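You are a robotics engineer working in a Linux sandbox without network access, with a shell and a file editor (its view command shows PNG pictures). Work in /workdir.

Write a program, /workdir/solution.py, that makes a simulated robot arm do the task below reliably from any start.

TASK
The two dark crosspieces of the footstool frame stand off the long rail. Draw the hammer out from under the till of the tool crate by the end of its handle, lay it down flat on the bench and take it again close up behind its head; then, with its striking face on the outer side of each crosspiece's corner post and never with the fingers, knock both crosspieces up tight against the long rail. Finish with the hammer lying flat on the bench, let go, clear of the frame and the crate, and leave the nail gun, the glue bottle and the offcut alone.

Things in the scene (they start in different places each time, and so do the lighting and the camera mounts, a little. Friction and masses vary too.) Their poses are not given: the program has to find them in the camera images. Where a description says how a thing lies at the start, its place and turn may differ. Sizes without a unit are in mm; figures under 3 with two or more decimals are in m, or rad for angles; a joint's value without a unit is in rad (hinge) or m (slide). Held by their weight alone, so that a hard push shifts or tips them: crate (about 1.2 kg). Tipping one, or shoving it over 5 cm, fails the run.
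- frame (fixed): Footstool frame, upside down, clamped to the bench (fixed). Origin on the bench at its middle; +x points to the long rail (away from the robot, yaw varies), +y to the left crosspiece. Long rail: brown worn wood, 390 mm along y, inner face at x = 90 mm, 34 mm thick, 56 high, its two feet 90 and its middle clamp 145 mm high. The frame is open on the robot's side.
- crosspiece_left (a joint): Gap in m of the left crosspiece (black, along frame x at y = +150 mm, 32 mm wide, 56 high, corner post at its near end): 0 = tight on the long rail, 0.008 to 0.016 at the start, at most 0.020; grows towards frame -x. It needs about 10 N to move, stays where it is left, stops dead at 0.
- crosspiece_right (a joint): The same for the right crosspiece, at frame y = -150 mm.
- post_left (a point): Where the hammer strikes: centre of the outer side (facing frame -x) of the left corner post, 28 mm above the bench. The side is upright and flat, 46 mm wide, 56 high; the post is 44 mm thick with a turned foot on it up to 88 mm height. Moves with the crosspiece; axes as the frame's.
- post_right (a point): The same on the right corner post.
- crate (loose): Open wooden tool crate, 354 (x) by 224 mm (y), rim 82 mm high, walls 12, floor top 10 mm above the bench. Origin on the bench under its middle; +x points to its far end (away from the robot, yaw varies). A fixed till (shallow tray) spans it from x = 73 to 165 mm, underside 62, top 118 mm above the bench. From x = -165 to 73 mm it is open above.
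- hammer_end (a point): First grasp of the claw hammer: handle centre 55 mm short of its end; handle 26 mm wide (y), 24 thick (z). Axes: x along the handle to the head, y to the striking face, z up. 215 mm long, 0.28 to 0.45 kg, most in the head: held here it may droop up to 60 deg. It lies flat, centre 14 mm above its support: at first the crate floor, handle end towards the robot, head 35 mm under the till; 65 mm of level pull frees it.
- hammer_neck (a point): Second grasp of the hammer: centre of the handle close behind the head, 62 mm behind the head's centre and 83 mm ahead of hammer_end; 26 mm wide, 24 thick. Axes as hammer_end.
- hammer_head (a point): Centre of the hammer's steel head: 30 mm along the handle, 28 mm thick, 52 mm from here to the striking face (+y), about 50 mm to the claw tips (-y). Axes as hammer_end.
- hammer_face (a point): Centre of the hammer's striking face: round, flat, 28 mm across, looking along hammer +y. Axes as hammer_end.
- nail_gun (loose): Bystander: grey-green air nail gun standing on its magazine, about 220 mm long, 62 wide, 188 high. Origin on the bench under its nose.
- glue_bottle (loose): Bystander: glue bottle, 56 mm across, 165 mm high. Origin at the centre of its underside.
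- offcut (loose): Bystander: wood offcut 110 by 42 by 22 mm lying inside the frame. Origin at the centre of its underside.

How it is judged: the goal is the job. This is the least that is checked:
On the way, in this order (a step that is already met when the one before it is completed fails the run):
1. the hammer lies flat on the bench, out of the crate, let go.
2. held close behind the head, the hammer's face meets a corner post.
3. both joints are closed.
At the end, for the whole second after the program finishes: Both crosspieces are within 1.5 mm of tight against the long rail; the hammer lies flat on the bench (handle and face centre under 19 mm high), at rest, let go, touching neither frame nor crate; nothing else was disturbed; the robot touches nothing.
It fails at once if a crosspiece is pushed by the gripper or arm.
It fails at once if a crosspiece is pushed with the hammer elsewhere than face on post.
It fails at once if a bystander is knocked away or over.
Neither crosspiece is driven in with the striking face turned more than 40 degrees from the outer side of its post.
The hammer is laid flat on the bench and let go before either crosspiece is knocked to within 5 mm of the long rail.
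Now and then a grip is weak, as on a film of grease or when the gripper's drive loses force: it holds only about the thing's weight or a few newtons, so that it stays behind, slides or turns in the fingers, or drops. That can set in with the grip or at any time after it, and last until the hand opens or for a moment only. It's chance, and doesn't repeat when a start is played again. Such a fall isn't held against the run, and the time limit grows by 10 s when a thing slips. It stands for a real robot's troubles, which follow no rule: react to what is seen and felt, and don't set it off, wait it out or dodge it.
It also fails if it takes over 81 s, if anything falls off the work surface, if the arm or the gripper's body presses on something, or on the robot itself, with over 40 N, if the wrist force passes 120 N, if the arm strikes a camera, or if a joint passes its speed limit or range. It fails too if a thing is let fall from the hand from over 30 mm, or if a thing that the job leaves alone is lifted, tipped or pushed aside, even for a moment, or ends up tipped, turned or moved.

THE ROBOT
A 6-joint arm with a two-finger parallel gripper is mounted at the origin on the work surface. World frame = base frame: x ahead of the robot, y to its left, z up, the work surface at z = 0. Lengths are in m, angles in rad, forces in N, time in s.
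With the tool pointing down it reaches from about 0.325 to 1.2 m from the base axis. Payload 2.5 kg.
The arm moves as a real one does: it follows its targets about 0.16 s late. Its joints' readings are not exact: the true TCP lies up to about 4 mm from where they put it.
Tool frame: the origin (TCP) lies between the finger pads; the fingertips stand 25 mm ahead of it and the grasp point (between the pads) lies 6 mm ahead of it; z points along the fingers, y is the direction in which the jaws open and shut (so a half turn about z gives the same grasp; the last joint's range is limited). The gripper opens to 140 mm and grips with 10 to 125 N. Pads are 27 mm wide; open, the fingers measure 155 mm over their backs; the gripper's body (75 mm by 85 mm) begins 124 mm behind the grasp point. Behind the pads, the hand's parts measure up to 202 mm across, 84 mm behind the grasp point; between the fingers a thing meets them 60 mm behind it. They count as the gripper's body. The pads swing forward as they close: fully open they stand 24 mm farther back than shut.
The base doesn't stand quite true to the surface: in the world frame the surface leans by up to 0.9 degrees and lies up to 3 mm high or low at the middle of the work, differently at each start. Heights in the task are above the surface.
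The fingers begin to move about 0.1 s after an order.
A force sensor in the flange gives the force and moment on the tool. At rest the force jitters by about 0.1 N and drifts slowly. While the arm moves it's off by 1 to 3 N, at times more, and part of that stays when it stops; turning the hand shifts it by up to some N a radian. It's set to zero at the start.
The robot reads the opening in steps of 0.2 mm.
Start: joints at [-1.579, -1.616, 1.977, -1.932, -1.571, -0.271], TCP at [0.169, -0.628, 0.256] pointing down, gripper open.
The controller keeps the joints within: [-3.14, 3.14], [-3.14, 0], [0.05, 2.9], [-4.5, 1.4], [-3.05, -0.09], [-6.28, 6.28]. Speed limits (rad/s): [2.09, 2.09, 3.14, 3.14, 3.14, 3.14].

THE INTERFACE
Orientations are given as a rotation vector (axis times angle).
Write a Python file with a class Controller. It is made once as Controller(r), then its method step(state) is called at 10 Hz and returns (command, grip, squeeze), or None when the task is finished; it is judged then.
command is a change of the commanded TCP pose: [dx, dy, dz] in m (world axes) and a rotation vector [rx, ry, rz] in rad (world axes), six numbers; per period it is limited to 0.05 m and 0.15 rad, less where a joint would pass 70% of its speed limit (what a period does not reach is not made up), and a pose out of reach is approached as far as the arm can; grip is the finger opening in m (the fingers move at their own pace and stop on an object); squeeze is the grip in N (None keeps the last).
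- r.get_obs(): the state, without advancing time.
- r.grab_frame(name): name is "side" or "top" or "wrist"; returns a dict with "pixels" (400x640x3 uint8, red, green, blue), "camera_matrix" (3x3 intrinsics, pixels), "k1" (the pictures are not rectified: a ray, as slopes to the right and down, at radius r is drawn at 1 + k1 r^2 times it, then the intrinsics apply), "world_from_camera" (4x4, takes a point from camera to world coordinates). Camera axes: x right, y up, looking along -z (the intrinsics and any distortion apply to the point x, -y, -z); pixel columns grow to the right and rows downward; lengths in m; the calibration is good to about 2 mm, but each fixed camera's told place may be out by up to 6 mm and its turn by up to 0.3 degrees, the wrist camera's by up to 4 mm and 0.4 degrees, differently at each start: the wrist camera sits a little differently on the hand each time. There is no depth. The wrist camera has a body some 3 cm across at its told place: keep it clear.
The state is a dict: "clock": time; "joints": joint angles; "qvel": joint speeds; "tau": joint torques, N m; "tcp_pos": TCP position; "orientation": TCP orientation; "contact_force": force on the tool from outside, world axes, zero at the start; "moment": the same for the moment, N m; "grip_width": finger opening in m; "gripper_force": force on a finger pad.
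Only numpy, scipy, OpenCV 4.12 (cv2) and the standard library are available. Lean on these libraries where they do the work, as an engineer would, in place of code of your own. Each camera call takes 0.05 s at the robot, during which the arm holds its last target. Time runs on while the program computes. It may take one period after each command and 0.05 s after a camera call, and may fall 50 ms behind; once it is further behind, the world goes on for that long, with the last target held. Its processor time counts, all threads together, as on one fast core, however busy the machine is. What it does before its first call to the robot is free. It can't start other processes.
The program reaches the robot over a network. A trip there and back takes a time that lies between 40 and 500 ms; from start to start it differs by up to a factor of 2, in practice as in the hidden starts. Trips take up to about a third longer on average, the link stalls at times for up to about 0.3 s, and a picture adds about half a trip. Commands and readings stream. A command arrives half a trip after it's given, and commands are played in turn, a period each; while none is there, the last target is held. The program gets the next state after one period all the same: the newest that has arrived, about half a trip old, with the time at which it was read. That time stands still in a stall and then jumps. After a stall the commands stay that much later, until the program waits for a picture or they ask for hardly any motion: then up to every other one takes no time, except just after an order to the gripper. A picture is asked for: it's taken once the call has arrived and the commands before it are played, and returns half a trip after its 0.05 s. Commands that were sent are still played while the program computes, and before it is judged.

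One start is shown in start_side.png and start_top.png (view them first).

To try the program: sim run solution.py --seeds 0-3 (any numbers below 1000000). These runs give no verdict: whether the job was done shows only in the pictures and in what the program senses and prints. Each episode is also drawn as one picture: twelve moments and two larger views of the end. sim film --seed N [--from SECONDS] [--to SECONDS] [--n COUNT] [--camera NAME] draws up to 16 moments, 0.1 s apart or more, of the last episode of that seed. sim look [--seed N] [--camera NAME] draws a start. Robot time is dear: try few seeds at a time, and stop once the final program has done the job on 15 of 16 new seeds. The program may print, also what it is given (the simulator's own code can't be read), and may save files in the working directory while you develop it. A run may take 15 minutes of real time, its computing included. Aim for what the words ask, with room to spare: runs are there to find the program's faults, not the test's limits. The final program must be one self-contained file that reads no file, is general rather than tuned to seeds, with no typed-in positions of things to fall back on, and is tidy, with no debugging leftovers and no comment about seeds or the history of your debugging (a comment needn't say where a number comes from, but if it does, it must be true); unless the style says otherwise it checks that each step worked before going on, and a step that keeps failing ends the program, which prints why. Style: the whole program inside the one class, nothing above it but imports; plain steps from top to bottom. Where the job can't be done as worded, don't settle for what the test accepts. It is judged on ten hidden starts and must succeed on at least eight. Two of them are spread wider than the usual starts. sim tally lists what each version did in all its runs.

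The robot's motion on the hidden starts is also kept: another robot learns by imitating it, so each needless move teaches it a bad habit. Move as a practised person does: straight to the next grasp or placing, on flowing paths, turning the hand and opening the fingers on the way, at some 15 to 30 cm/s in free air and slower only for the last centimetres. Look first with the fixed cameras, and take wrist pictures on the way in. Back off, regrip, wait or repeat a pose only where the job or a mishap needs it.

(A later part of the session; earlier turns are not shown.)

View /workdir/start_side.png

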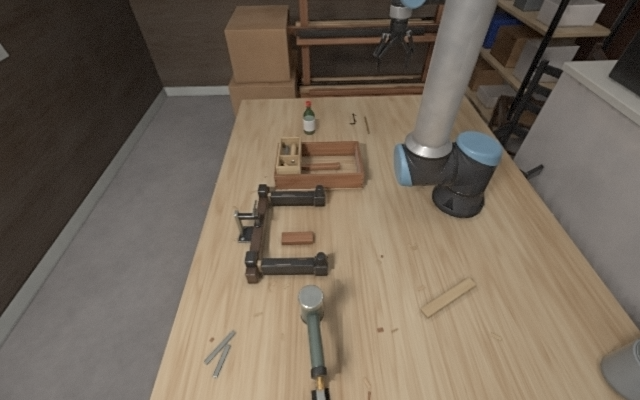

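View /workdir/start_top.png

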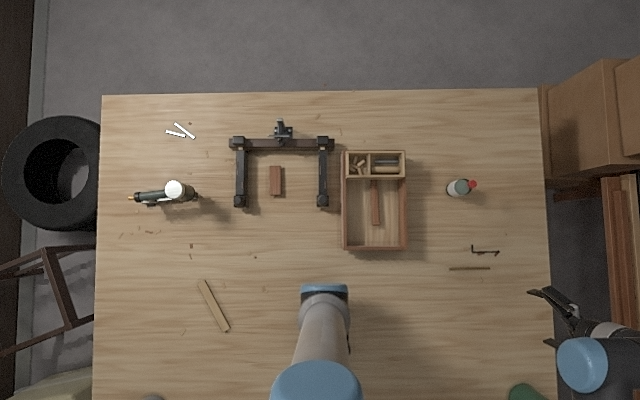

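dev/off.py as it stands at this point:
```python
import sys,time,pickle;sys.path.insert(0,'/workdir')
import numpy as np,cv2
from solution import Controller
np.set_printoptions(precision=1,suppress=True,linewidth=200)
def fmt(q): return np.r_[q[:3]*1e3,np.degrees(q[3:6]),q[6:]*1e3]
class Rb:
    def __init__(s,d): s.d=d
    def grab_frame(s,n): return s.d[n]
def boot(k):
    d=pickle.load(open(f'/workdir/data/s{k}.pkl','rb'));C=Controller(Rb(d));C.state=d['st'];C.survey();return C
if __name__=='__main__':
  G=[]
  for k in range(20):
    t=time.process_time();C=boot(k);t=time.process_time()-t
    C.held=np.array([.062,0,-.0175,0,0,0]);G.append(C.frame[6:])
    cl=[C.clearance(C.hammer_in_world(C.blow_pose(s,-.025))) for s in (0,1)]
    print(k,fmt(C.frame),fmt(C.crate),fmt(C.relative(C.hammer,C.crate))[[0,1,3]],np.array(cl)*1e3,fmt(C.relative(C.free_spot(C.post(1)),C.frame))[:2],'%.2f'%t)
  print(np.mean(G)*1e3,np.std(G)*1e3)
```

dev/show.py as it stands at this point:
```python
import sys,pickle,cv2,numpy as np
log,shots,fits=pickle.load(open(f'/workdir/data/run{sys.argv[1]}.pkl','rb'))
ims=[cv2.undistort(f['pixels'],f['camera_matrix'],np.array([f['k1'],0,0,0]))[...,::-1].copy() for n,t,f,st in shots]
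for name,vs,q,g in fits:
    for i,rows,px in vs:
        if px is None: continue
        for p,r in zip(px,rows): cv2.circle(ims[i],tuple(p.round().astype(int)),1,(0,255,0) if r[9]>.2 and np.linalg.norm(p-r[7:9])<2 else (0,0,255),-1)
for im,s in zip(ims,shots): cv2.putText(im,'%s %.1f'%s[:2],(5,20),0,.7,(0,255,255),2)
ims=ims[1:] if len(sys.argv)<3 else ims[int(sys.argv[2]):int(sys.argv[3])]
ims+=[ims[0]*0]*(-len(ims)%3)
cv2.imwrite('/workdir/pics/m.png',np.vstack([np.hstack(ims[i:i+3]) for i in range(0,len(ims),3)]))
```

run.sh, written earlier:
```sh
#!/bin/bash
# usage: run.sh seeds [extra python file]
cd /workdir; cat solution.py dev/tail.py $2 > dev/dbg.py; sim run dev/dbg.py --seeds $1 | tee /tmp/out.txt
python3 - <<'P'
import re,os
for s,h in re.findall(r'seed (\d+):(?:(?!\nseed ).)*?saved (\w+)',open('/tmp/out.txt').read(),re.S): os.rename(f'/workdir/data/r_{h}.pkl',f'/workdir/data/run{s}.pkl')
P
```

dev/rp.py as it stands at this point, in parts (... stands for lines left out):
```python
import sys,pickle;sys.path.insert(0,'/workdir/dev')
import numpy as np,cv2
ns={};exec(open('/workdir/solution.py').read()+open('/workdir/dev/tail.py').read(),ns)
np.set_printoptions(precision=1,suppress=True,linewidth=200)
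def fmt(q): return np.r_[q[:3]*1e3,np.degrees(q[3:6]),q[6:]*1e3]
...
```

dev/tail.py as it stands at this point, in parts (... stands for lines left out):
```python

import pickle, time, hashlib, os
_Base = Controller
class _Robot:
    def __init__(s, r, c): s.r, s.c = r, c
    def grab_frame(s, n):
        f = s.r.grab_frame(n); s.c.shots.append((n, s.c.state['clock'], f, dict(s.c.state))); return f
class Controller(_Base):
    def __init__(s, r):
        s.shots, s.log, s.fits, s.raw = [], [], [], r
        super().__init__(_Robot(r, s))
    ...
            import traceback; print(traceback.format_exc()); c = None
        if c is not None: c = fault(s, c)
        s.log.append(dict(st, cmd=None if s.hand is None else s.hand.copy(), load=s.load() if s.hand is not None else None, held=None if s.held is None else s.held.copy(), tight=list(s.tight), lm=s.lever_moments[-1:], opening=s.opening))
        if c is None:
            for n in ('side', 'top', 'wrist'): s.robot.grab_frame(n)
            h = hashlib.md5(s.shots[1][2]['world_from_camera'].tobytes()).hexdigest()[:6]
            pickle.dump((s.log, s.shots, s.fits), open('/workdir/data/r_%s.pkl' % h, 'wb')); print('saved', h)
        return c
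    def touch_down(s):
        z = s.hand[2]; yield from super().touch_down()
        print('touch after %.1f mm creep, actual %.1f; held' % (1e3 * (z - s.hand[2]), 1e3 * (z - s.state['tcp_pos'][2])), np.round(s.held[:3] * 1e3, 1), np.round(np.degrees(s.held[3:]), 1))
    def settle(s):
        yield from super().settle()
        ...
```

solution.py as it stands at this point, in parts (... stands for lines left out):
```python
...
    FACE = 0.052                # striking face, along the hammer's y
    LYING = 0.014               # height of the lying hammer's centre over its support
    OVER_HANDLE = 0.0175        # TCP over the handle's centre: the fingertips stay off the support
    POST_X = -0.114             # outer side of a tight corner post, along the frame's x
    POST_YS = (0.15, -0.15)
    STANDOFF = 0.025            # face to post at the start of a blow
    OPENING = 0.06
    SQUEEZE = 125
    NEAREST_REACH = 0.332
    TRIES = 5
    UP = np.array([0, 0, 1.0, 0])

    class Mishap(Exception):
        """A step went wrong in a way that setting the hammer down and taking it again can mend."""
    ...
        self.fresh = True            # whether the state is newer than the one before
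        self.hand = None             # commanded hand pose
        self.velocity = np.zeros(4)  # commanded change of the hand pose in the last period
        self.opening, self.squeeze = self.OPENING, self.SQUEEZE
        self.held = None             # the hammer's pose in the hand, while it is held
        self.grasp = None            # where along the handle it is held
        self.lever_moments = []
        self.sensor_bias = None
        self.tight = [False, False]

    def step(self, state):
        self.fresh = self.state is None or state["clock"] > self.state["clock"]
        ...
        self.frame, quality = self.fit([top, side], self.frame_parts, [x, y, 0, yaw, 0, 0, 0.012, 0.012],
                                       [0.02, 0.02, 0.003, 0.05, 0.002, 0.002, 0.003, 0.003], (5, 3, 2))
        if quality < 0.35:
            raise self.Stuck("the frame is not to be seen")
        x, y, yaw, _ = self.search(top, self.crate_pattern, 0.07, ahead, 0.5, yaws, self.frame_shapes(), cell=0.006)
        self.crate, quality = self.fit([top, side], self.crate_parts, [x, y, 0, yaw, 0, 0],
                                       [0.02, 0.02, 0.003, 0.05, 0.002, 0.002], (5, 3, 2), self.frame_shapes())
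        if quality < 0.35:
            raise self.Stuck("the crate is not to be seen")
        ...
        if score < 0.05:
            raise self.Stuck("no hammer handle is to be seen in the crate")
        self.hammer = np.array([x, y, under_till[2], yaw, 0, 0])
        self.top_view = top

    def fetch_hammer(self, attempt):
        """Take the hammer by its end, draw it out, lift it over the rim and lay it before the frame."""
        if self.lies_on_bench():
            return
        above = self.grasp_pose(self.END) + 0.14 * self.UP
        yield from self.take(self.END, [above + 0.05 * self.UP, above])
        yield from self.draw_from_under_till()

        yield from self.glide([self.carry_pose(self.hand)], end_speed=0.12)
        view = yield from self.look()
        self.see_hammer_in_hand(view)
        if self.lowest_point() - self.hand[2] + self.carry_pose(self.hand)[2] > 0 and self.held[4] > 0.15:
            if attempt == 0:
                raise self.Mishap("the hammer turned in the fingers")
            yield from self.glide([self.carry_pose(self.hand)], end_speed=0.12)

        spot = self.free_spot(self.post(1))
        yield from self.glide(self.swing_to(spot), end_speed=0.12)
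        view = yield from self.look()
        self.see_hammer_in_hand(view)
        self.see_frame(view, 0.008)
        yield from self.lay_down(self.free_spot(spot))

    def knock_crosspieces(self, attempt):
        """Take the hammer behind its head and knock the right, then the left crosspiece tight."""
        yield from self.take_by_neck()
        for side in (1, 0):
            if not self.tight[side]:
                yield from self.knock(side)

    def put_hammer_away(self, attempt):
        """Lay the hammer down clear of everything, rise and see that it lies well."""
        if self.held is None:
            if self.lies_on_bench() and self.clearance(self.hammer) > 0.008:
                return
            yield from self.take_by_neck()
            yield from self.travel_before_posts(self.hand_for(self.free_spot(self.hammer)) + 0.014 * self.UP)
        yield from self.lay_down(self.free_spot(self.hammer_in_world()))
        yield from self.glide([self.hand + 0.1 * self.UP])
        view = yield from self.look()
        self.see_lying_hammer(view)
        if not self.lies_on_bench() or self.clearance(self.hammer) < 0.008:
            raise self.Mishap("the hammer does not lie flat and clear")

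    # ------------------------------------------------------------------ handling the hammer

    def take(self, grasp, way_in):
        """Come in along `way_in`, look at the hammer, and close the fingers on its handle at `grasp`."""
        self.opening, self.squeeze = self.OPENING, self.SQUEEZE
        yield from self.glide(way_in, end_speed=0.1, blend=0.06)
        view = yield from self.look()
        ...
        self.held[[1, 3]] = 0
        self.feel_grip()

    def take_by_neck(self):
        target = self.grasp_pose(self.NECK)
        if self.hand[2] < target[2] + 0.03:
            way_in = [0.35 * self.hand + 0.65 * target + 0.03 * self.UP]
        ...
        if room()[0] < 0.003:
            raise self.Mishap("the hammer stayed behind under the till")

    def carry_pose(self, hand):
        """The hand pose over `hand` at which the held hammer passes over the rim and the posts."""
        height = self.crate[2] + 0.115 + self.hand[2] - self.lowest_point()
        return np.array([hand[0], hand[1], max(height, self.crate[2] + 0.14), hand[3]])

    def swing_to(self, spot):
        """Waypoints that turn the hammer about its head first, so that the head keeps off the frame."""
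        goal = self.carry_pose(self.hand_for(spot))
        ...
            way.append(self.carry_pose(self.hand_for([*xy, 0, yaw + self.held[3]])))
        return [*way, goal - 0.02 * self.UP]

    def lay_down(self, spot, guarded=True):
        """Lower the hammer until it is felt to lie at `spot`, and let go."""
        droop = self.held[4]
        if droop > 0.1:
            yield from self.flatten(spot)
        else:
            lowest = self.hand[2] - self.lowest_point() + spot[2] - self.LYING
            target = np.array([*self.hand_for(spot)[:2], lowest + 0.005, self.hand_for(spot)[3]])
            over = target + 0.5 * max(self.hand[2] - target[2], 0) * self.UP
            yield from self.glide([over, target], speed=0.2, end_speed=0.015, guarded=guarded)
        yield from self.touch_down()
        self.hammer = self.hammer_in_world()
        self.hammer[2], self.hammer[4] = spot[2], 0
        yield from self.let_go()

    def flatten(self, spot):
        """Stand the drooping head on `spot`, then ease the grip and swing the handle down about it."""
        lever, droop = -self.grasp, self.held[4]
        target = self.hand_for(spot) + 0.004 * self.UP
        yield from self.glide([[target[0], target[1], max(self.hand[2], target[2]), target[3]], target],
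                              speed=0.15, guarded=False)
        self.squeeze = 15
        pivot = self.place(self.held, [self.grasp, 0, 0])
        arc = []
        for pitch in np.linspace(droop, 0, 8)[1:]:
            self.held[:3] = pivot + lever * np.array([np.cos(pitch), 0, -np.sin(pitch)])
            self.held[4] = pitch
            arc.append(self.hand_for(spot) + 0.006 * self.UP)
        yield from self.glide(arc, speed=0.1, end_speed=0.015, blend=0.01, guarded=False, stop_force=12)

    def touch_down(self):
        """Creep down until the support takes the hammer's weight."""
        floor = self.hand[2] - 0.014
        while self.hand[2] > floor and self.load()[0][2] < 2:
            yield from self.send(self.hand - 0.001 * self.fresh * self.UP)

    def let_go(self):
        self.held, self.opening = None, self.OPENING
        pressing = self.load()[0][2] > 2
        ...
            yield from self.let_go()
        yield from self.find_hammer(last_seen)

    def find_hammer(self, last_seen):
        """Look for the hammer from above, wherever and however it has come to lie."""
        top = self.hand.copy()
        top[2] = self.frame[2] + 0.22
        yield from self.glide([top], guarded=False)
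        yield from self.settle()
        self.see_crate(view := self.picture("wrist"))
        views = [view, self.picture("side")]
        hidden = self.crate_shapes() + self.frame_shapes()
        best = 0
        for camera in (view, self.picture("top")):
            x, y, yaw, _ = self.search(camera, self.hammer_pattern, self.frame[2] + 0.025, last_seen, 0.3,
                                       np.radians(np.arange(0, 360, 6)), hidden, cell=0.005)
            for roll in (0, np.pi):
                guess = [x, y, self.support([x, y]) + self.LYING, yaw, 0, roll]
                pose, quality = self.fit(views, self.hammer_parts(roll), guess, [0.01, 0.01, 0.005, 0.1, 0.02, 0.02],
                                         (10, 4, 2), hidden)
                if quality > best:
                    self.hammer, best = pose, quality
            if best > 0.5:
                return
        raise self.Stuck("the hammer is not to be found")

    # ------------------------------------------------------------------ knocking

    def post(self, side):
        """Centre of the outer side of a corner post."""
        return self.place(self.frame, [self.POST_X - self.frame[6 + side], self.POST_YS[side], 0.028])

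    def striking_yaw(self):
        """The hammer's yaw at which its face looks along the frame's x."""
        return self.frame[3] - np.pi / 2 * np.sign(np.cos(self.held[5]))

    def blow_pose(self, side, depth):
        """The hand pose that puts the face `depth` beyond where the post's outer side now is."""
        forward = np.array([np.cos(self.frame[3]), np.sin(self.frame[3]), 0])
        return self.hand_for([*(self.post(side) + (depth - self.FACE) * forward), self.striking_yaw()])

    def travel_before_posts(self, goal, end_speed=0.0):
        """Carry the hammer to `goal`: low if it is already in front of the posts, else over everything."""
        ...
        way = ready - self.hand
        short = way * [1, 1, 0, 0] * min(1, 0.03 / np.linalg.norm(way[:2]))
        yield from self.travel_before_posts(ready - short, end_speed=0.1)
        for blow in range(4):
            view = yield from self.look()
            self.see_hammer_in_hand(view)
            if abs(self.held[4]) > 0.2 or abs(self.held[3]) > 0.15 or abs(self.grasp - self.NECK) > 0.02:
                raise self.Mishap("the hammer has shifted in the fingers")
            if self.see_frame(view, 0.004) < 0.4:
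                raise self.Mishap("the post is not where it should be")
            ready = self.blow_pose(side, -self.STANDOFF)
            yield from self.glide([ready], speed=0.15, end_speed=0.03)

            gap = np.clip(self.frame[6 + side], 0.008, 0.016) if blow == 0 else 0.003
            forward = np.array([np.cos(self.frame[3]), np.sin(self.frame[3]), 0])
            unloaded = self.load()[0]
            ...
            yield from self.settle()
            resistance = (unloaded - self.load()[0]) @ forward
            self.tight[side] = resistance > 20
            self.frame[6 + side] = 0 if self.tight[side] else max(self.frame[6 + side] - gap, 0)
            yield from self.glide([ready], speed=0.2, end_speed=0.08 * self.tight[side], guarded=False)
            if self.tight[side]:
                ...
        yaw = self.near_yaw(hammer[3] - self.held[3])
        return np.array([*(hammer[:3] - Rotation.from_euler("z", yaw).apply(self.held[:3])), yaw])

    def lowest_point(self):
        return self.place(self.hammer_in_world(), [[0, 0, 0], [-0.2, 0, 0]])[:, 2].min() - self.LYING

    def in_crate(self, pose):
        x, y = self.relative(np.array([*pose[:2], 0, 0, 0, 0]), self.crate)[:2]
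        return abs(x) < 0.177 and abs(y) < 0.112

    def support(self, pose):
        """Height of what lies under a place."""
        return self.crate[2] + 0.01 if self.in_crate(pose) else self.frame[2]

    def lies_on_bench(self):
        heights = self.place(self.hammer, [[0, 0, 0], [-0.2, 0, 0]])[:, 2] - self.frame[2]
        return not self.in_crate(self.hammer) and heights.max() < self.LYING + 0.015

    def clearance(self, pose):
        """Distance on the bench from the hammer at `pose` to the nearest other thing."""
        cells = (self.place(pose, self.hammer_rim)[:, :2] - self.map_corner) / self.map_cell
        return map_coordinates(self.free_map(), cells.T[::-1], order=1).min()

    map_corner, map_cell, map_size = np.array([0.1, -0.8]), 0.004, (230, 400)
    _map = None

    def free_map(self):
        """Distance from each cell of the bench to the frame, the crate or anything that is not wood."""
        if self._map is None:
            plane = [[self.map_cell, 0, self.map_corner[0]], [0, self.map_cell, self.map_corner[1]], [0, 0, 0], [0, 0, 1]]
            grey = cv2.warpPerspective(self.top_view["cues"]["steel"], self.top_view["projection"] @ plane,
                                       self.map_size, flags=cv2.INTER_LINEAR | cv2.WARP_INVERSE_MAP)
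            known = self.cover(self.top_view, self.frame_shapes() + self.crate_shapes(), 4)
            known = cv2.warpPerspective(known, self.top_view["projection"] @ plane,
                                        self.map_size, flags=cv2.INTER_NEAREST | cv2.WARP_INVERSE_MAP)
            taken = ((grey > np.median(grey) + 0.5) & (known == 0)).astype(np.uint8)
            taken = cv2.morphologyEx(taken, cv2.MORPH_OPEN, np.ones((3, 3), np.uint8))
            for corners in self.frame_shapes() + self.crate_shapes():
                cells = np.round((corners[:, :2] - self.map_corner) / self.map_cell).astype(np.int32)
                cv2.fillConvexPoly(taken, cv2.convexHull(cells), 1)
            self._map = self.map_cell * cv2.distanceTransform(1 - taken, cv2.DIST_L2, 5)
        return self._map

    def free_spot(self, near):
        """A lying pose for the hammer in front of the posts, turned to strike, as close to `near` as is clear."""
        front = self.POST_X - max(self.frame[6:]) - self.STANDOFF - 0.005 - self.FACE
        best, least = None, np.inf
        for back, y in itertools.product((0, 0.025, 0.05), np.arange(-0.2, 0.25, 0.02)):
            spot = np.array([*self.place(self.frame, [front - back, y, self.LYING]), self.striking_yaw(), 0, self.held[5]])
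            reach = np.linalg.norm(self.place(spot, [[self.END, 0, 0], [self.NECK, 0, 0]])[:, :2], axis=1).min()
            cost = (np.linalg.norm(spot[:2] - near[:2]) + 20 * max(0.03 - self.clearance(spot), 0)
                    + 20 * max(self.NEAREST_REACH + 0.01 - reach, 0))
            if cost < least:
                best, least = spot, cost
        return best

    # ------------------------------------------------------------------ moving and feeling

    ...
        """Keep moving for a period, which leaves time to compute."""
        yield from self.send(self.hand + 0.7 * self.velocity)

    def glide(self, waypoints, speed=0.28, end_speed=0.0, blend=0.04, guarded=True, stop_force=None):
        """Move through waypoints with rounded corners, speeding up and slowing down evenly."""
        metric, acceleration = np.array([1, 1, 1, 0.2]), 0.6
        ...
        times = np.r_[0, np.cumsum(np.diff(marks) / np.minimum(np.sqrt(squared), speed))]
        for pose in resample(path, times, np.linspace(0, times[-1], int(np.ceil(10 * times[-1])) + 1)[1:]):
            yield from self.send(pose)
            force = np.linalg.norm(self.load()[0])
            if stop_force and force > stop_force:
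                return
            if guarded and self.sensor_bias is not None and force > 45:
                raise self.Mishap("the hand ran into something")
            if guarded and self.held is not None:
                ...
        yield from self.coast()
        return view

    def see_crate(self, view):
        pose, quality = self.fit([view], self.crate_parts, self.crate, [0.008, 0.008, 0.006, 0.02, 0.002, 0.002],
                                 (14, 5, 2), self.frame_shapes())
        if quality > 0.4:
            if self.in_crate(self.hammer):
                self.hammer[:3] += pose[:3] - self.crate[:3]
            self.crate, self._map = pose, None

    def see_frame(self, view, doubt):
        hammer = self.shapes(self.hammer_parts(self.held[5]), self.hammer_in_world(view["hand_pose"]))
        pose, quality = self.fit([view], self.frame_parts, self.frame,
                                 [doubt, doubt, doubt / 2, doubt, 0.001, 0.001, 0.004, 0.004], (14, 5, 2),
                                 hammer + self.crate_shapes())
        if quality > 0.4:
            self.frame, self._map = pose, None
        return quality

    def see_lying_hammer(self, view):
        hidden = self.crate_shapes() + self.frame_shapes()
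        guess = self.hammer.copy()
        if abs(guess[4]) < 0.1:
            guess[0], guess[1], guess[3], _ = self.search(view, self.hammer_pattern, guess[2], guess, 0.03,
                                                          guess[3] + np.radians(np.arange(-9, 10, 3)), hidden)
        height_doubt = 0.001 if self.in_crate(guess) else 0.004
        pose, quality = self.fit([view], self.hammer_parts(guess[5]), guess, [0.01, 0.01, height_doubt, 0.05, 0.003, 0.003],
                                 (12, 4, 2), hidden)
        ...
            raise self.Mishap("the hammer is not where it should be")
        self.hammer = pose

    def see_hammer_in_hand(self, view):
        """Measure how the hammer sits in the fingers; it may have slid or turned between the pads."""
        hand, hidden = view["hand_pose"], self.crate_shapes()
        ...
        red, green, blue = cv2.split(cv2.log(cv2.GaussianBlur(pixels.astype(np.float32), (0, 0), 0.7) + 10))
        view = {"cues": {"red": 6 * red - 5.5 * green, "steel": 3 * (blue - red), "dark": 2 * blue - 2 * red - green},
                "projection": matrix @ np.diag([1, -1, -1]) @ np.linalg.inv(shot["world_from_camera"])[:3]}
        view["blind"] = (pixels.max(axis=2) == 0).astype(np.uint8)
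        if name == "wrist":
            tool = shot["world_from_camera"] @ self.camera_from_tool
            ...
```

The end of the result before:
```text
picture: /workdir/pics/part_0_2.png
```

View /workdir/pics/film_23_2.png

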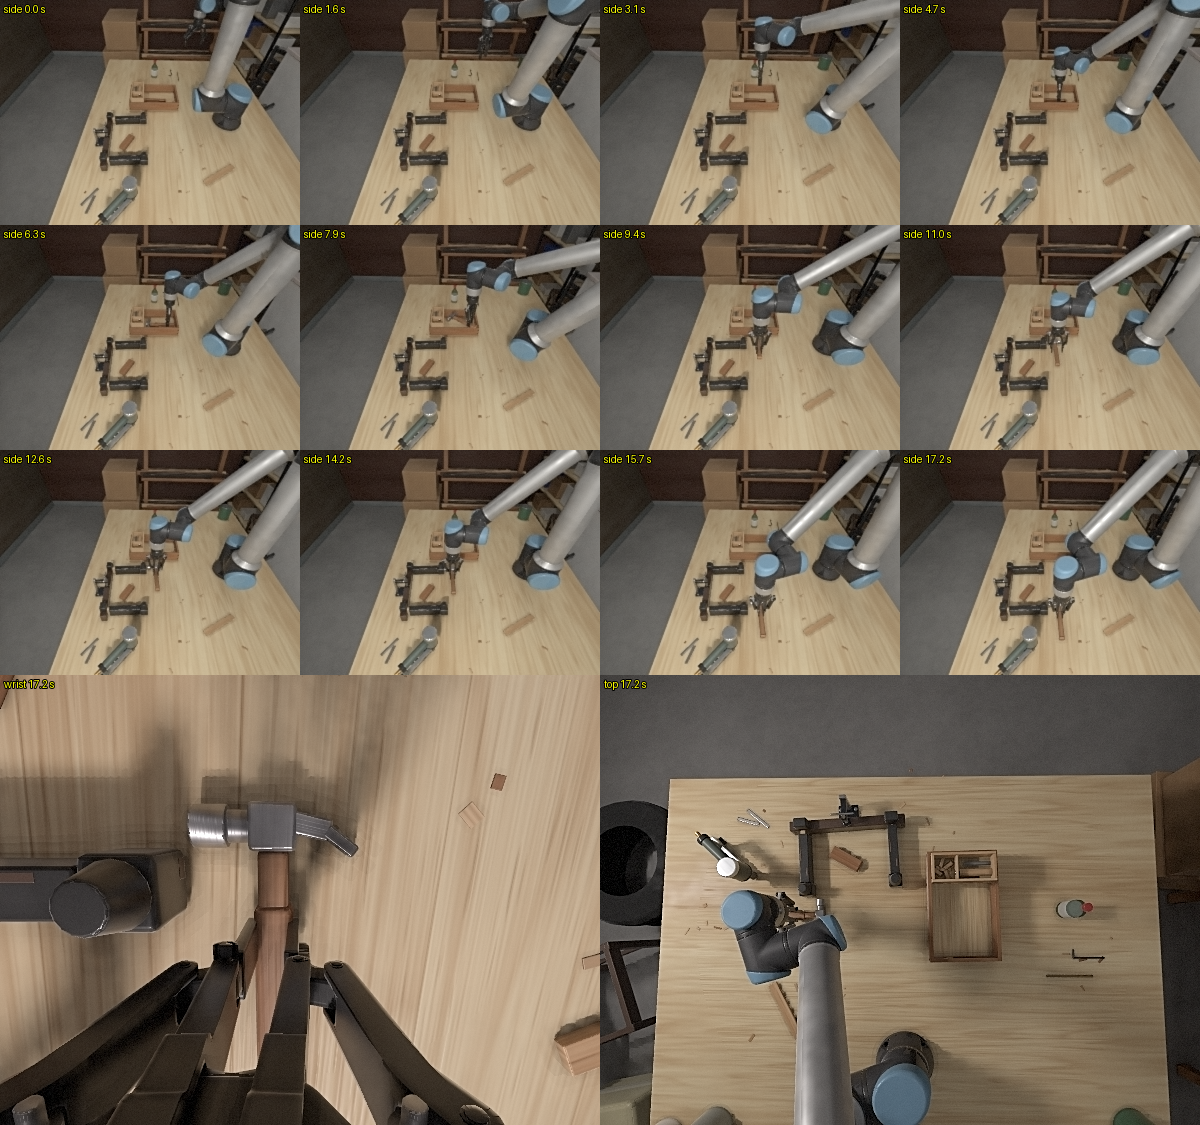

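```bash
cd /workdir; cat > dev/o3.py <<'E'
import sys;sys.path.insert(0,'/workdir/dev')
import off,numpy as np,pickle
np.set_printoptions(precision=1,suppress=True,linewidth=200)
for s in range(20):
    C=off.boot(s);top,side=C.picture('top'),C.picture('side');o=[]
    for vs in ([top],[side],[top,side]):
        q,g=C.fit(vs,C.frame_parts,C.frame,[.02,.02,.003,.05,.002,.002,.02,.02],(3,2,2));o+=list(q[6:]*1e3)
    # tenon width from the brightness profile
    for v,zs in ((top,[.05]),):
      for y in (.15,-.15):
        xs=np.arange(.05,.11,.001);P=C.place(C.frame,np.array([(x,y+dy,.05) for x in xs for dy in (-.005,0,.005)]))
        px=C.project(v,P).astype(np.float32);import cv2
        d=cv2.remap(v['cues']['dark'],px[None],None,cv2.INTER_LINEAR).reshape(len(xs),3).mean(1)
        h=(d.min()+np.median(d[:15]))/2;o.append((d<h).sum())
    print(s,np.array(o))
E
python3 dev/o3.py
```

```text
0 [10.7 11.4 10.  15.3 12.8 13.9 21.  19. ]
1 [11.6  9.  11.8  8.6 11.5  8.1 20.  18. ]
2 [ 8.1 13.   6.5 10.5  7.1 12.9 19.  23. ]
3 [12.6 12.9 13.2 15.7 12.4 11.9 22.  20. ]
4 [ 8.2 10.3  6.8  6.1  7.3  8.5 21.  20. ]
5 [10.3 11.3 10.3  9.3 10.3 10.4 14.  23. ]
6 [13.8 11.6 11.6 15.6 12.  11.8 23.  19. ]
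7 [ 6.5 10.9  7.2  9.   6.7  9.8 17.  21. ]
8 [ 8.   9.1  8.2 13.1  8.  10.2 19.  19. ]
9 [11.2 12.4  8.5 10.6 11.  12.5 18.  23. ]
10 [10.1  7.4 10.4  8.2 10.3  7.7 21.  18. ]
11 [ 7.3  9.7  7.5  9.4  7.3  9.6 16.  21. ]
12 [ 8.7 14.   3.1  9.3  5.3 11.7 12.  18. ]
13 [ 9.9 12.4  7.8 10.4 11.  15.9 17.  23. ]
14 [ 9.8  6.6  7.9  7.4  8.2  7.  16.  14. ]
15 [13.2 11.9  5.1  7.  10.1  9.5 18.  19. ]
16 [ 6.9  9.3  5.   6.8  4.1  6.8 12.  14. ]
17 [10.8  9.6 11.8 15.5 10.5  9.1 24.  22. ]
18 [12.7  9.7 11.2  5.7 11.7  9.6 20.  15. ]
19 [13.1 11.5 10.7  6.8 11.7  8.2 22.  20. ]
```

```bash
cd /workdir; python3 - <<'E'
s=open('solution.py').read()
def rep(a,b,n=1):
    global s
    assert s.count(a)>=1,a
    s=s.replace(a,b)
def between(a,b,new):
    global s
    i=s.index(a);j=s.index(b,i);s=s[:i]+new+s[j:]
rep("POST_X = -0.114 ","POST_X = -0.1125")
rep("    UP = np.array([0, 0, 1.0, 0])\n","""    CREEP = 0.007               # height over the expected support from which the hammer is lowered by feel
    UP = np.array([0, 0, 1.0, 0])
    MAP_CORNER, MAP_CELL, MAP_SIZE = np.array([0.1, -0.8]), 0.004, (230, 400)
""")
rep("        self.tight = [False, False]\n","        self.bench_points = []       # places where the wrist camera has measured the bench's height\n        self.tight = [False, False]\n")
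rep("""            raise self.Stuck("the frame is not to be seen")
""","""            raise self.Stuck("the frame is not to be seen")
        self.frame[6:] = self.fit([top], self.frame_parts, self.frame,
                                  [0.02, 0.02, 0.003, 0.05, 0.002, 0.002, 0.015, 0.015], (3, 2))[0][6:].clip(0.008, 0.016)
""")
rep("        self.top_view = top\n","        self.map_bystanders(top)\n")
between("    def fetch_hammer","    # ------------------------------------------------------------------ handling",'''    def fetch_hammer(self, attempt):
        """Take the hammer by its end, draw it out, lift it over the rim and lay it before the frame."""
        if self.lies_on_bench() and self.finger_room(self.NECK) > 0.004:
            return
        grasp = max(np.arange(self.END, self.NECK, 0.015), key=lambda grasp: min(self.finger_room(grasp), 0.01))
        above = self.grasp_pose(grasp) + 0.14 * self.UP
        yield from self.take(grasp, [above + 0.05 * self.UP, above])
        if self.in_crate(self.hammer) and abs(self.hammer[4]) < 0.1:
            yield from self.draw_from_under_till()

        for _ in range(3):
            yield from self.glide([self.carry_pose(self.hand)], end_speed=0.12)
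            view = yield from self.look()
            self.see_hammer_in_hand(view)
            if self.held[4] > 0.4 and attempt == 0:
                raise self.Mishap("the hammer's head does not come up")
            if self.carry_pose(self.hand)[2] < self.hand[2] + 0.008:
                break

        spot = self.free_spot(self.post(1))
        yield from self.glide(self.swing_to(spot), end_speed=0.12)
        view = yield from self.look()
        self.see_hammer_in_hand(view)
        self.see_frame(view)
        yield from self.lay_down(self.free_spot(spot))

    def knock_crosspieces(self, attempt):
        """Take the hammer behind its head and knock the right, then the left crosspiece tight."""
        yield from self.take_by_neck(attempt)
        for side in (1, 0):
            if not self.tight[side]:
                yield from self.knock(side)

    def put_hammer_away(self, attempt):
        """Lay the hammer down clear of everything, rise and see that it lies well."""
        if self.held is None:
            if self.lies_on_bench() and self.clearance(self.hammer) > 0.008:
                return
            yield from self.take_by_neck(attempt)
            yield from self.travel(self.hand_for(self.free_spot(self.hammer)) + 0.015 * self.UP)
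        yield from self.lay_down(self.free_spot(self.hammer_in_world()))
        yield from self.glide([self.hand + 0.1 * self.UP])
        view = yield from self.look()
        self.see_lying_hammer(view)
        if not self.lies_on_bench() or self.clearance(self.hammer) < 0.008:
            raise self.Mishap("the hammer does not lie flat and clear")

''')
rep("""        self.opening, self.squeeze = self.OPENING, self.SQUEEZE
        yield from self.glide(way_in""","""        self.opening = self.OPENING if self.finger_room(grasp) > 0.012 else self.NARROW
        self.squeeze = self.SQUEEZE
        yield from self.glide(way_in""")
rep("    OPENING = 0.06\n","    OPENING, NARROW = 0.06, 0.042\n")
rep("""    def take_by_neck(self):
""","""    def take_by_neck(self, attempt):
        yield from self.fetch_hammer(attempt)  # moves only a hammer that a mishap has left in an awkward place
""")
between("    def carry_pose","    def swing_to",'''    def carry_pose(self, hand):
        """The hand pose over `hand` at which the held hammer passes over the rim and the posts."""
        return np.array([*hand[:2], self.bench(self.crate) + 0.112 + self.hang(), hand[3]])

''')
between("    def lay_down","    def let_go",'''    def lay_down(self, spot, guarded=True):
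        """Lower the hammer until it is felt to lie at `spot`, and let go."""
        if self.held[4] > 0.1:
            yield from self.flatten(spot)
        else:
            target = self.hand_for(spot)
            target[2] = min(spot[2] - self.LYING + self.hang() + self.CREEP, self.hand[2])
            over = target + 0.5 * (self.hand[2] - target[2]) * self.UP
            yield from self.glide([over, target], speed=0.2, end_speed=0.015, guarded=guarded, until_touch=True)
        yield from self.touch_down()
        self.hammer = self.hammer_in_world()
        self.hammer[2], self.hammer[4] = spot[2], 0
        yield from self.let_go()

    def flatten(self, spot):
        """Stand the drooping head on `spot`, then ease the grip and swing the handle down about it."""
        target = self.hand_for(spot) + self.CREEP * self.UP
        target[2] = min(target[2], self.hand[2])
        yield from self.glide([[*target[:2], self.hand[2], target[3]], target], speed=0.15, guarded=False, until_touch=True)
        self.squeeze = 15
        pivot, arc = self.place(self.held, [self.grasp, 0, 0]), []
        for pitch in np.linspace(self.held[4], 0, 8)[1:]:
            self.held[:3] = pivot - self.grasp * np.array([np.cos(pitch), 0, -np.sin(pitch)])
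            self.held[4] = pitch
            arc.append(self.hand_for(spot) + self.CREEP * self.UP)
            arc[-1][2] = max(arc[-1][2], spot[2] - self.LYING + self.hang() + self.CREEP)
        yield from self.glide(arc, speed=0.08, end_speed=0.015, blend=0.01, guarded=False, until_touch=True)

    def touch_down(self):
        """Creep down until the support takes the hammer's weight."""
        lowest = self.hand[2] - 2.5 * self.CREEP
        while self.hand[2] > lowest and self.load()[0][2] < 2:
            yield from self.send(self.hand - 0.0012 * self.fresh * self.UP)

''')
between("    def find_hammer","    # ------------------------------------------------------------------ knocking",'''    def find_hammer(self, last_seen):
        """Look for the hammer from above; it may lie either side up, or lean on the crate or the frame."""
        yield from self.glide([[*self.hand[:2], self.bench(self.hand) + 0.24, self.hand[3]]], guarded=False)
        yield from self.settle()
        wrist, side = self.picture("wrist"), self.picture("side")
        if self.in_crate(last_seen) or self.in_crate(self.hand):
            self.see_crate(wrist)
        hidden = self.crate_shapes() + self.frame_shapes()
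        for name in ("wrist", "top"):
            view = wrist if name == "wrist" else self.picture(name)
            level = self.bench(last_seen) + 0.025
            x, y, yaw, _ = self.search(view, self.hammer_pattern, level, last_seen, 0.3,
                                       np.radians(np.arange(0, 360, 6)), hidden, cell=0.005)
            flat = np.array([x, y, level, yaw, 0, 0])
            guesses = [(np.array([x, y, self.support(flat) + self.LYING, yaw, 0, 0]), 0.004, 0.01)]
            if self.clearance(flat) < 0.004:
                guesses += [(self.leaning(view, flat, rises), 0.02, 0.15) for rises in ((0, 0.08), (0.08, 0), (0.08, 0.08))]
            fits = [self.fit([view, side], self.hammer_parts(roll), [*guess[:5], roll],
                             [0.015, 0.015, height_doubt, 0.1, pitch_doubt, 0.02], (12, 6, 3, 2), hidden, need="steel")
                    for guess, height_doubt, pitch_doubt in guesses for roll in (0, np.pi)]
            self.hammer, quality = max(fits, key=lambda fit: fit[1])
            if quality > 0.4:
                return
        raise self.Stuck("the hammer is not to be found")

    def leaning(self, view, flat, rises):
        """The pose that looks like `flat` in a view when the head and the handle's end are raised."""
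        ends = self.place(flat, [[0, 0, 0], [-0.2, 0, 0]])
        head, end = ends + (view["eye"] - ends) * (np.array(rises) / (view["eye"][2] - flat[2]))[:, None]
        along = head - end
        return np.array([*head, np.arctan2(along[1], along[0]), np.arcsin(-along[2] / np.linalg.norm(along)), 0])

''')
rep("""        view["blind"] = (pixels""","""        view["eye"] = shot["world_from_camera"][:3, 3]
        view["blind"] = (pixels""")
rep("""        return self.place(self.frame, [self.POST_X - self.frame[6 + side], self.POST_YS[side], 0.028])
""","""        x, y, _ = self.place(self.frame, [self.POST_X - self.frame[6 + side], self.POST_YS[side], 0])
        return np.array([x, y, self.bench((x, y)) + 0.028])
""")
rep("travel_before_posts","travel")
rep("self.see_frame(view, 0.004) < 0.4","self.see_frame(view) < 0.4")
rep("gap = np.clip(self.frame[6 + side], 0.008, 0.016) if blow == 0 else 0.003","gap = max(self.frame[6 + side], 0.002)")
rep("self.frame[6 + side] = 0 if self.tight[side] else max(self.frame[6 + side] - gap, 0)","self.frame[6 + side] *= resistance < 5")
rep("for blow in range(4):","for _ in range(4):")
between("    def lowest_point","    def in_crate",'''    def hang(self):
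        """How far the held hammer, or else the fingertips, reach below the TCP."""
        return max(self.LYING - self.place(self.held, [[0, 0, 0], [-0.2, 0, 0]])[:, 2].min(), 0.025)

    def bench(self, place):
        """Height of the bench at a place: a plane through the measured points, leaning no more than need be."""
        points = np.reshape(self.bench_points, (-1, 3))
        rows = np.column_stack([np.ones(len(points)), points[:, :2] - (0.55, 0)]) / 0.0015
        prior = np.diag([1 / 0.004, 1 / 0.008, 1 / 0.008])
        plane = np.linalg.lstsq(np.vstack([rows, prior]), np.r_[points[:, 2] / 0.0015, 0, 0, 0], rcond=None)[0]
        return plane @ (1, place[0] - 0.55, place[1])

''')
between("    def support","    def free_spot",'''    def support(self, pose):
        """Height of what lies under a place."""
        return self.bench(pose) + 0.01 * self.in_crate(pose)

    def lies_on_bench(self):
        ends = self.place(self.hammer, [[0, 0, 0], [-0.2, 0, 0]])
        return all(not self.in_crate(end) and end[2] < self.bench(end) + self.LYING + 0.015 for end in ends)

    def map_bystanders(self, top):
        """Mark the cells of the bench that something other than wood, the frame or the crate covers."""
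        warp = top["projection"] @ [[self.MAP_CELL, 0, self.MAP_CORNER[0]], [0, self.MAP_CELL, self.MAP_CORNER[1]],
                                    [0, 0, 0], [0, 0, 1]]
        grey, known = (cv2.warpPerspective(image, warp, self.MAP_SIZE, flags=cv2.INTER_LINEAR | cv2.WARP_INVERSE_MAP)
                       for image in (top["cues"]["steel"], self.cover(top, self.frame_shapes() + self.crate_shapes(), 4)))
        taken = ((grey > np.median(grey) + 0.5) & (known == 0)).astype(np.uint8)
        self.bystanders = cv2.morphologyEx(taken, cv2.MORPH_OPEN, np.ones((3, 3), np.uint8))
        self.update_map()

    def update_map(self):
        """Distance from each cell of the bench to the frame, the crate's walls and till, or a bystander."""
        taken = self.bystanders.copy()
        for corners in self.frame_shapes() + self.crate_shapes():
            cells = np.round((corners[:, :2] - self.MAP_CORNER) / self.MAP_CELL).astype(np.int32)
            cv2.fillConvexPoly(taken, cv2.convexHull(cells), 1)
        self.distances = self.MAP_CELL * cv2.distanceTransform(1 - taken, cv2.DIST_L2, 5)

    def room_around(self, points):
        cells = (points[:, :2] - self.MAP_CORNER) / self.MAP_CELL
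        return map_coordinates(self.distances, cells.T[::-1], order=1).min()

    def clearance(self, pose):
        """Distance on the bench from the hammer at `pose` to the nearest other thing."""
        return self.room_around(self.place(pose, self.hammer_rim))

    def finger_room(self, grasp):
        """Room around the narrowly opened fingers at a grasp of the lying hammer; none if it is out of reach."""
        hand = self.grasp_pose(grasp)
        if np.linalg.norm(hand[:2]) < self.NEAREST_REACH:
            return -1
        return self.room_around(self.place(np.r_[hand, 0, 0], self.box((-14, 0, 14), (-36, -21, 21, 36), (0,))))

''')
rep("""            spot = np.array([*self.place(self.frame, [front - back, y, self.LYING]), self.striking_yaw(), 0, self.held[5]])
""","""            spot = np.array([*self.place(self.frame, [front - back, y, 0]), self.striking_yaw(), 0, self.held[5]])
""")
rep("""                best, least = spot, cost
        return best""","""                best, least = spot, cost
        best[2] = self.bench(best) + self.LYING
        return best""")
rep("guarded=True, stop_force=None","guarded=True, until_touch=False")
rep("""            force = np.linalg.norm(self.load()[0])
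            if stop_force and force > stop_force:
                return
            if guarded and self.sensor_bias is not None and force > 45:""","""            force = self.load()[0]
            if until_touch and force[2] > 8:
                return
            if guarded and self.sensor_bias is not None and np.linalg.norm(force) > 45:""")
between("    def see_crate","    def see_lying_hammer",'''    def see_crate(self, view):
        pose, quality = self.fit([view], self.crate_parts, self.crate, [0.008, 0.008, 0.006, 0.02, 0.004, 0.004],
                                 (15, 5, 2), self.frame_shapes())
        if quality > 0.4:
            if self.in_crate(self.hammer):
                self.hammer[:3] += pose[:3] - self.crate[:3]
            self.crate = pose
            self.bench_points.append(pose[:3])
            self.update_map()

    def see_frame(self, view):
        """Correct the frame's place by the part of it that is in the picture."""
        hammer = self.shapes(self.hammer_parts(self.held[5]), self.hammer_in_world(view["hand_pose"]))
        self.frame[2] = self.bench(view["eye"])
        pose, quality = self.fit([view], self.frame_parts, self.frame, [0.008, 0.008, 0.001, 0.004, *[0.0005] * 4],
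                                 (15, 5, 3), hammer + self.crate_shapes())
        if quality > 0.4:
            self.frame = pose
            self.update_map()
        return quality

''')
rep("""        if abs(guess[4]) < 0.1:
            guess[0]""","""        flat = abs(guess[4]) < 0.1
        if flat:
            guess[0]""")
between("        height_doubt = 0.001 if","    def see_hammer_in_hand",'''        height_doubt, pitch_doubt = (0.001 if self.in_crate(guess) else 0.006, 0.003) if flat else (0.008, 0.05)
        pose, quality = self.fit([view], self.hammer_parts(guess[5]), guess,
                                 [0.01, 0.01, height_doubt, 0.05, pitch_doubt, 0.003], (12, 4, 2), hidden)
        if quality < 0.4:
            raise self.Mishap("the hammer is not where it should be")
        self.hammer = pose
        if self.lies_on_bench():
            self.bench_points.append(self.place(pose, [-0.05, 0, 0]) - (0, 0, self.LYING))

''')
open('solution.py','w').write(s)

t=open('dev/tail.py').read()
a=t.index("        if c is None:\n");b=t.index("        return c\n    def touch")
t=t[:a]+'''        if c is None:
            for n in ('side', 'top', 'wrist'): s.robot.grab_frame(n)
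        if not hasattr(s, 'out'):
            h = hashlib.md5(s.shots[1][2]['world_from_camera'].tobytes()).hexdigest()[:6]
            s.out = open('/workdir/data/r_%s.pkl' % h, 'wb'); print('saved', h); s.n = (0, 0, 0)
        pickle.dump([x[n:] for x, n in zip((s.log, s.shots, s.fits), s.n)], s.out); s.out.flush(); s.n = len(s.log), len(s.shots), len(s.fits)
'''+t[b:]
t=t.replace("np.round(np.degrees(s.held[3:]), 1))","np.round(np.degrees(s.held[3:]), 1), 'bench felt %.1f model %.1f' % (1e3 * (s.state['tcp_pos'][2] - s.hang()), 1e3 * s.support(s.hammer_in_world())))")
open('dev/tail.py','w').write(t)
r=open('dev/run.sh').read()
r=r.replace("os.rename(f'/workdir/data/r_{h}.pkl',f'/workdir/data/run{s}.pkl')","""
    import pickle
    o=[[],[],[]];f=open(f'/workdir/data/r_{h}.pkl','rb')
    try:
        while 1:
            for a,b in zip(o,pickle.load(f)): a+=b
    except Exception: pass
    pickle.dump(o,open(f'/workdir/data/run{s}.pkl','wb'));os.remove(f.name)""")
open('dev/run.sh','w').write(r)
E
dev/run.sh 2; python3 dev/show.py 2
```

View /workdir/pics/m.png

```text
seed 2: ran (21.48 s)
  peaks (forces smoothed over 0.04 s; joint_speed as a share of its limit): {'wrist_N': 67.37, 'joint_speed': 0.46}
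  printed:
    0.0 frame q=0.95 n=193 [681.8 188.1  -1.6   3.8  -0.   -0.   11.1  12.4] d [-4.2  8.1 -1.6 -0.2 -0.  -0.  -0.9  0.4] 86ms
    0.0 frame q=0.96 n=105 [682.4 187.4  -1.7   4.   -0.    0.    9.5  14. ] d [ 0.7 -0.7 -0.1  0.2 -0.   0.  -1.6  1.5] 28ms
    0.0 crate q=1.00 n=205 [ 511.7 -188.8   -1.8    0.7   -0.     0. ] d [-0.3 -2.8 -1.8  0.7 -0.   0. ] 48ms
    saved ace2a3
    3.3 crate q=0.95 n=115 [ 505.4 -190.4   -1.8    0.8    0.     0. ] d [-6.3 -1.6  0.   0.1  0.   0. ] 36ms
    3.4 hammer q=0.77 n=74 [ 612.7 -183.8   22.2   -2.7    0.    -0. ] d [ 3.3 -2.7  0.  -0.4  0.  -0. ] 40ms
    6.0 hammer* q=0.86 n=162 [ 404.8 -178.    26.1   -2.3    0.2   -0.1] d [-2.1 -0.4  0.1  0.4  0.2 -0.1] 32ms
    7.0 hammer* q=0.79 n=162 [ 403.5 -178.4   99.6   -2.5   -0.2   -0. ] d [-0.3  0.2 -0.1 -0.2 -0.2  0. ] 30ms
    9.2 hammer* q=0.83 n=166 [473.6 160.2 119.9 -86.1   0.7  -0.1] d [ 0.2  0.3  0.4 -0.2  0.7 -0.1] 27ms
    9.2 frame q=0.71 n=138 [688.6 187.2  -1.3   3.8  -0.   -0.    9.5  13.9] d [ 6.8 -0.9  0.1 -0.  -0.   0.   0.  -0. ] 56ms
    touch after 6.0 mm creep, actual 3.2; held [ 1.423e+02 -1.000e-01 -1.750e+01] [ 0.   0.  -0.1] bench felt 2.4 model -1.4
    11.4 hammer q=0.88 n=205 [466.1  31.2  16.1 -86.5   0.   -0.2] d [-2.8  3.   3.5 -0.2  0.  -0. ] 64ms
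    12.9 hammer* q=0.98 n=120 [461.5  94.3  18.5 -86.3   2.7  -0.1] d [-0.3  1.1 -0.4  0.1  2.7  0. ] 35ms
    12.9 frame q=0.51 n=99 [681.5 187.   -0.3   3.7  -0.    0.    9.5  14. ] d [-7.2 -0.2 -1.  -0.  -0.   0.   0.   0. ] 80ms
    13.9 settled load [-65.3  -3.3  10.1] gaps [ 9.5 14. ]
    15.9 hammer* q=0.98 n=123 [468.1 329.6  30.4 -86.5   2.6  -0.1] d [ 0.  -0.2 -0.2 -0.3  2.5  0. ] 30ms
    15.9 frame q=0.70 n=104 [673.8 185.5   2.3   3.7  -0.    0.    9.5   0. ] d [-7.6 -1.5 -0.1  0.  -0.  -0.   0.   0. ] 76ms
    16.8 settled load [-28.3  -0.7   1.1] gaps [9.5 0. ]
    touch after 7.2 mm creep, actual 3.5; held [ 60.9  -0.5 -17.5] [-0.2  0.  -0.1] bench felt 6.3 model 2.8
    19.8 hammer q=0.99 n=140 [447.9 310.6  19.6 -85.8   0.   -0.1] d [-5.8 -0.3  2.8 -2.6  0.  -0. ] 40ms
    Done: both crosspieces are tight and the hammer lies on the bench.
seed 2 drawn, picture: /workdir/pics/film_24_2.png
1 run
```

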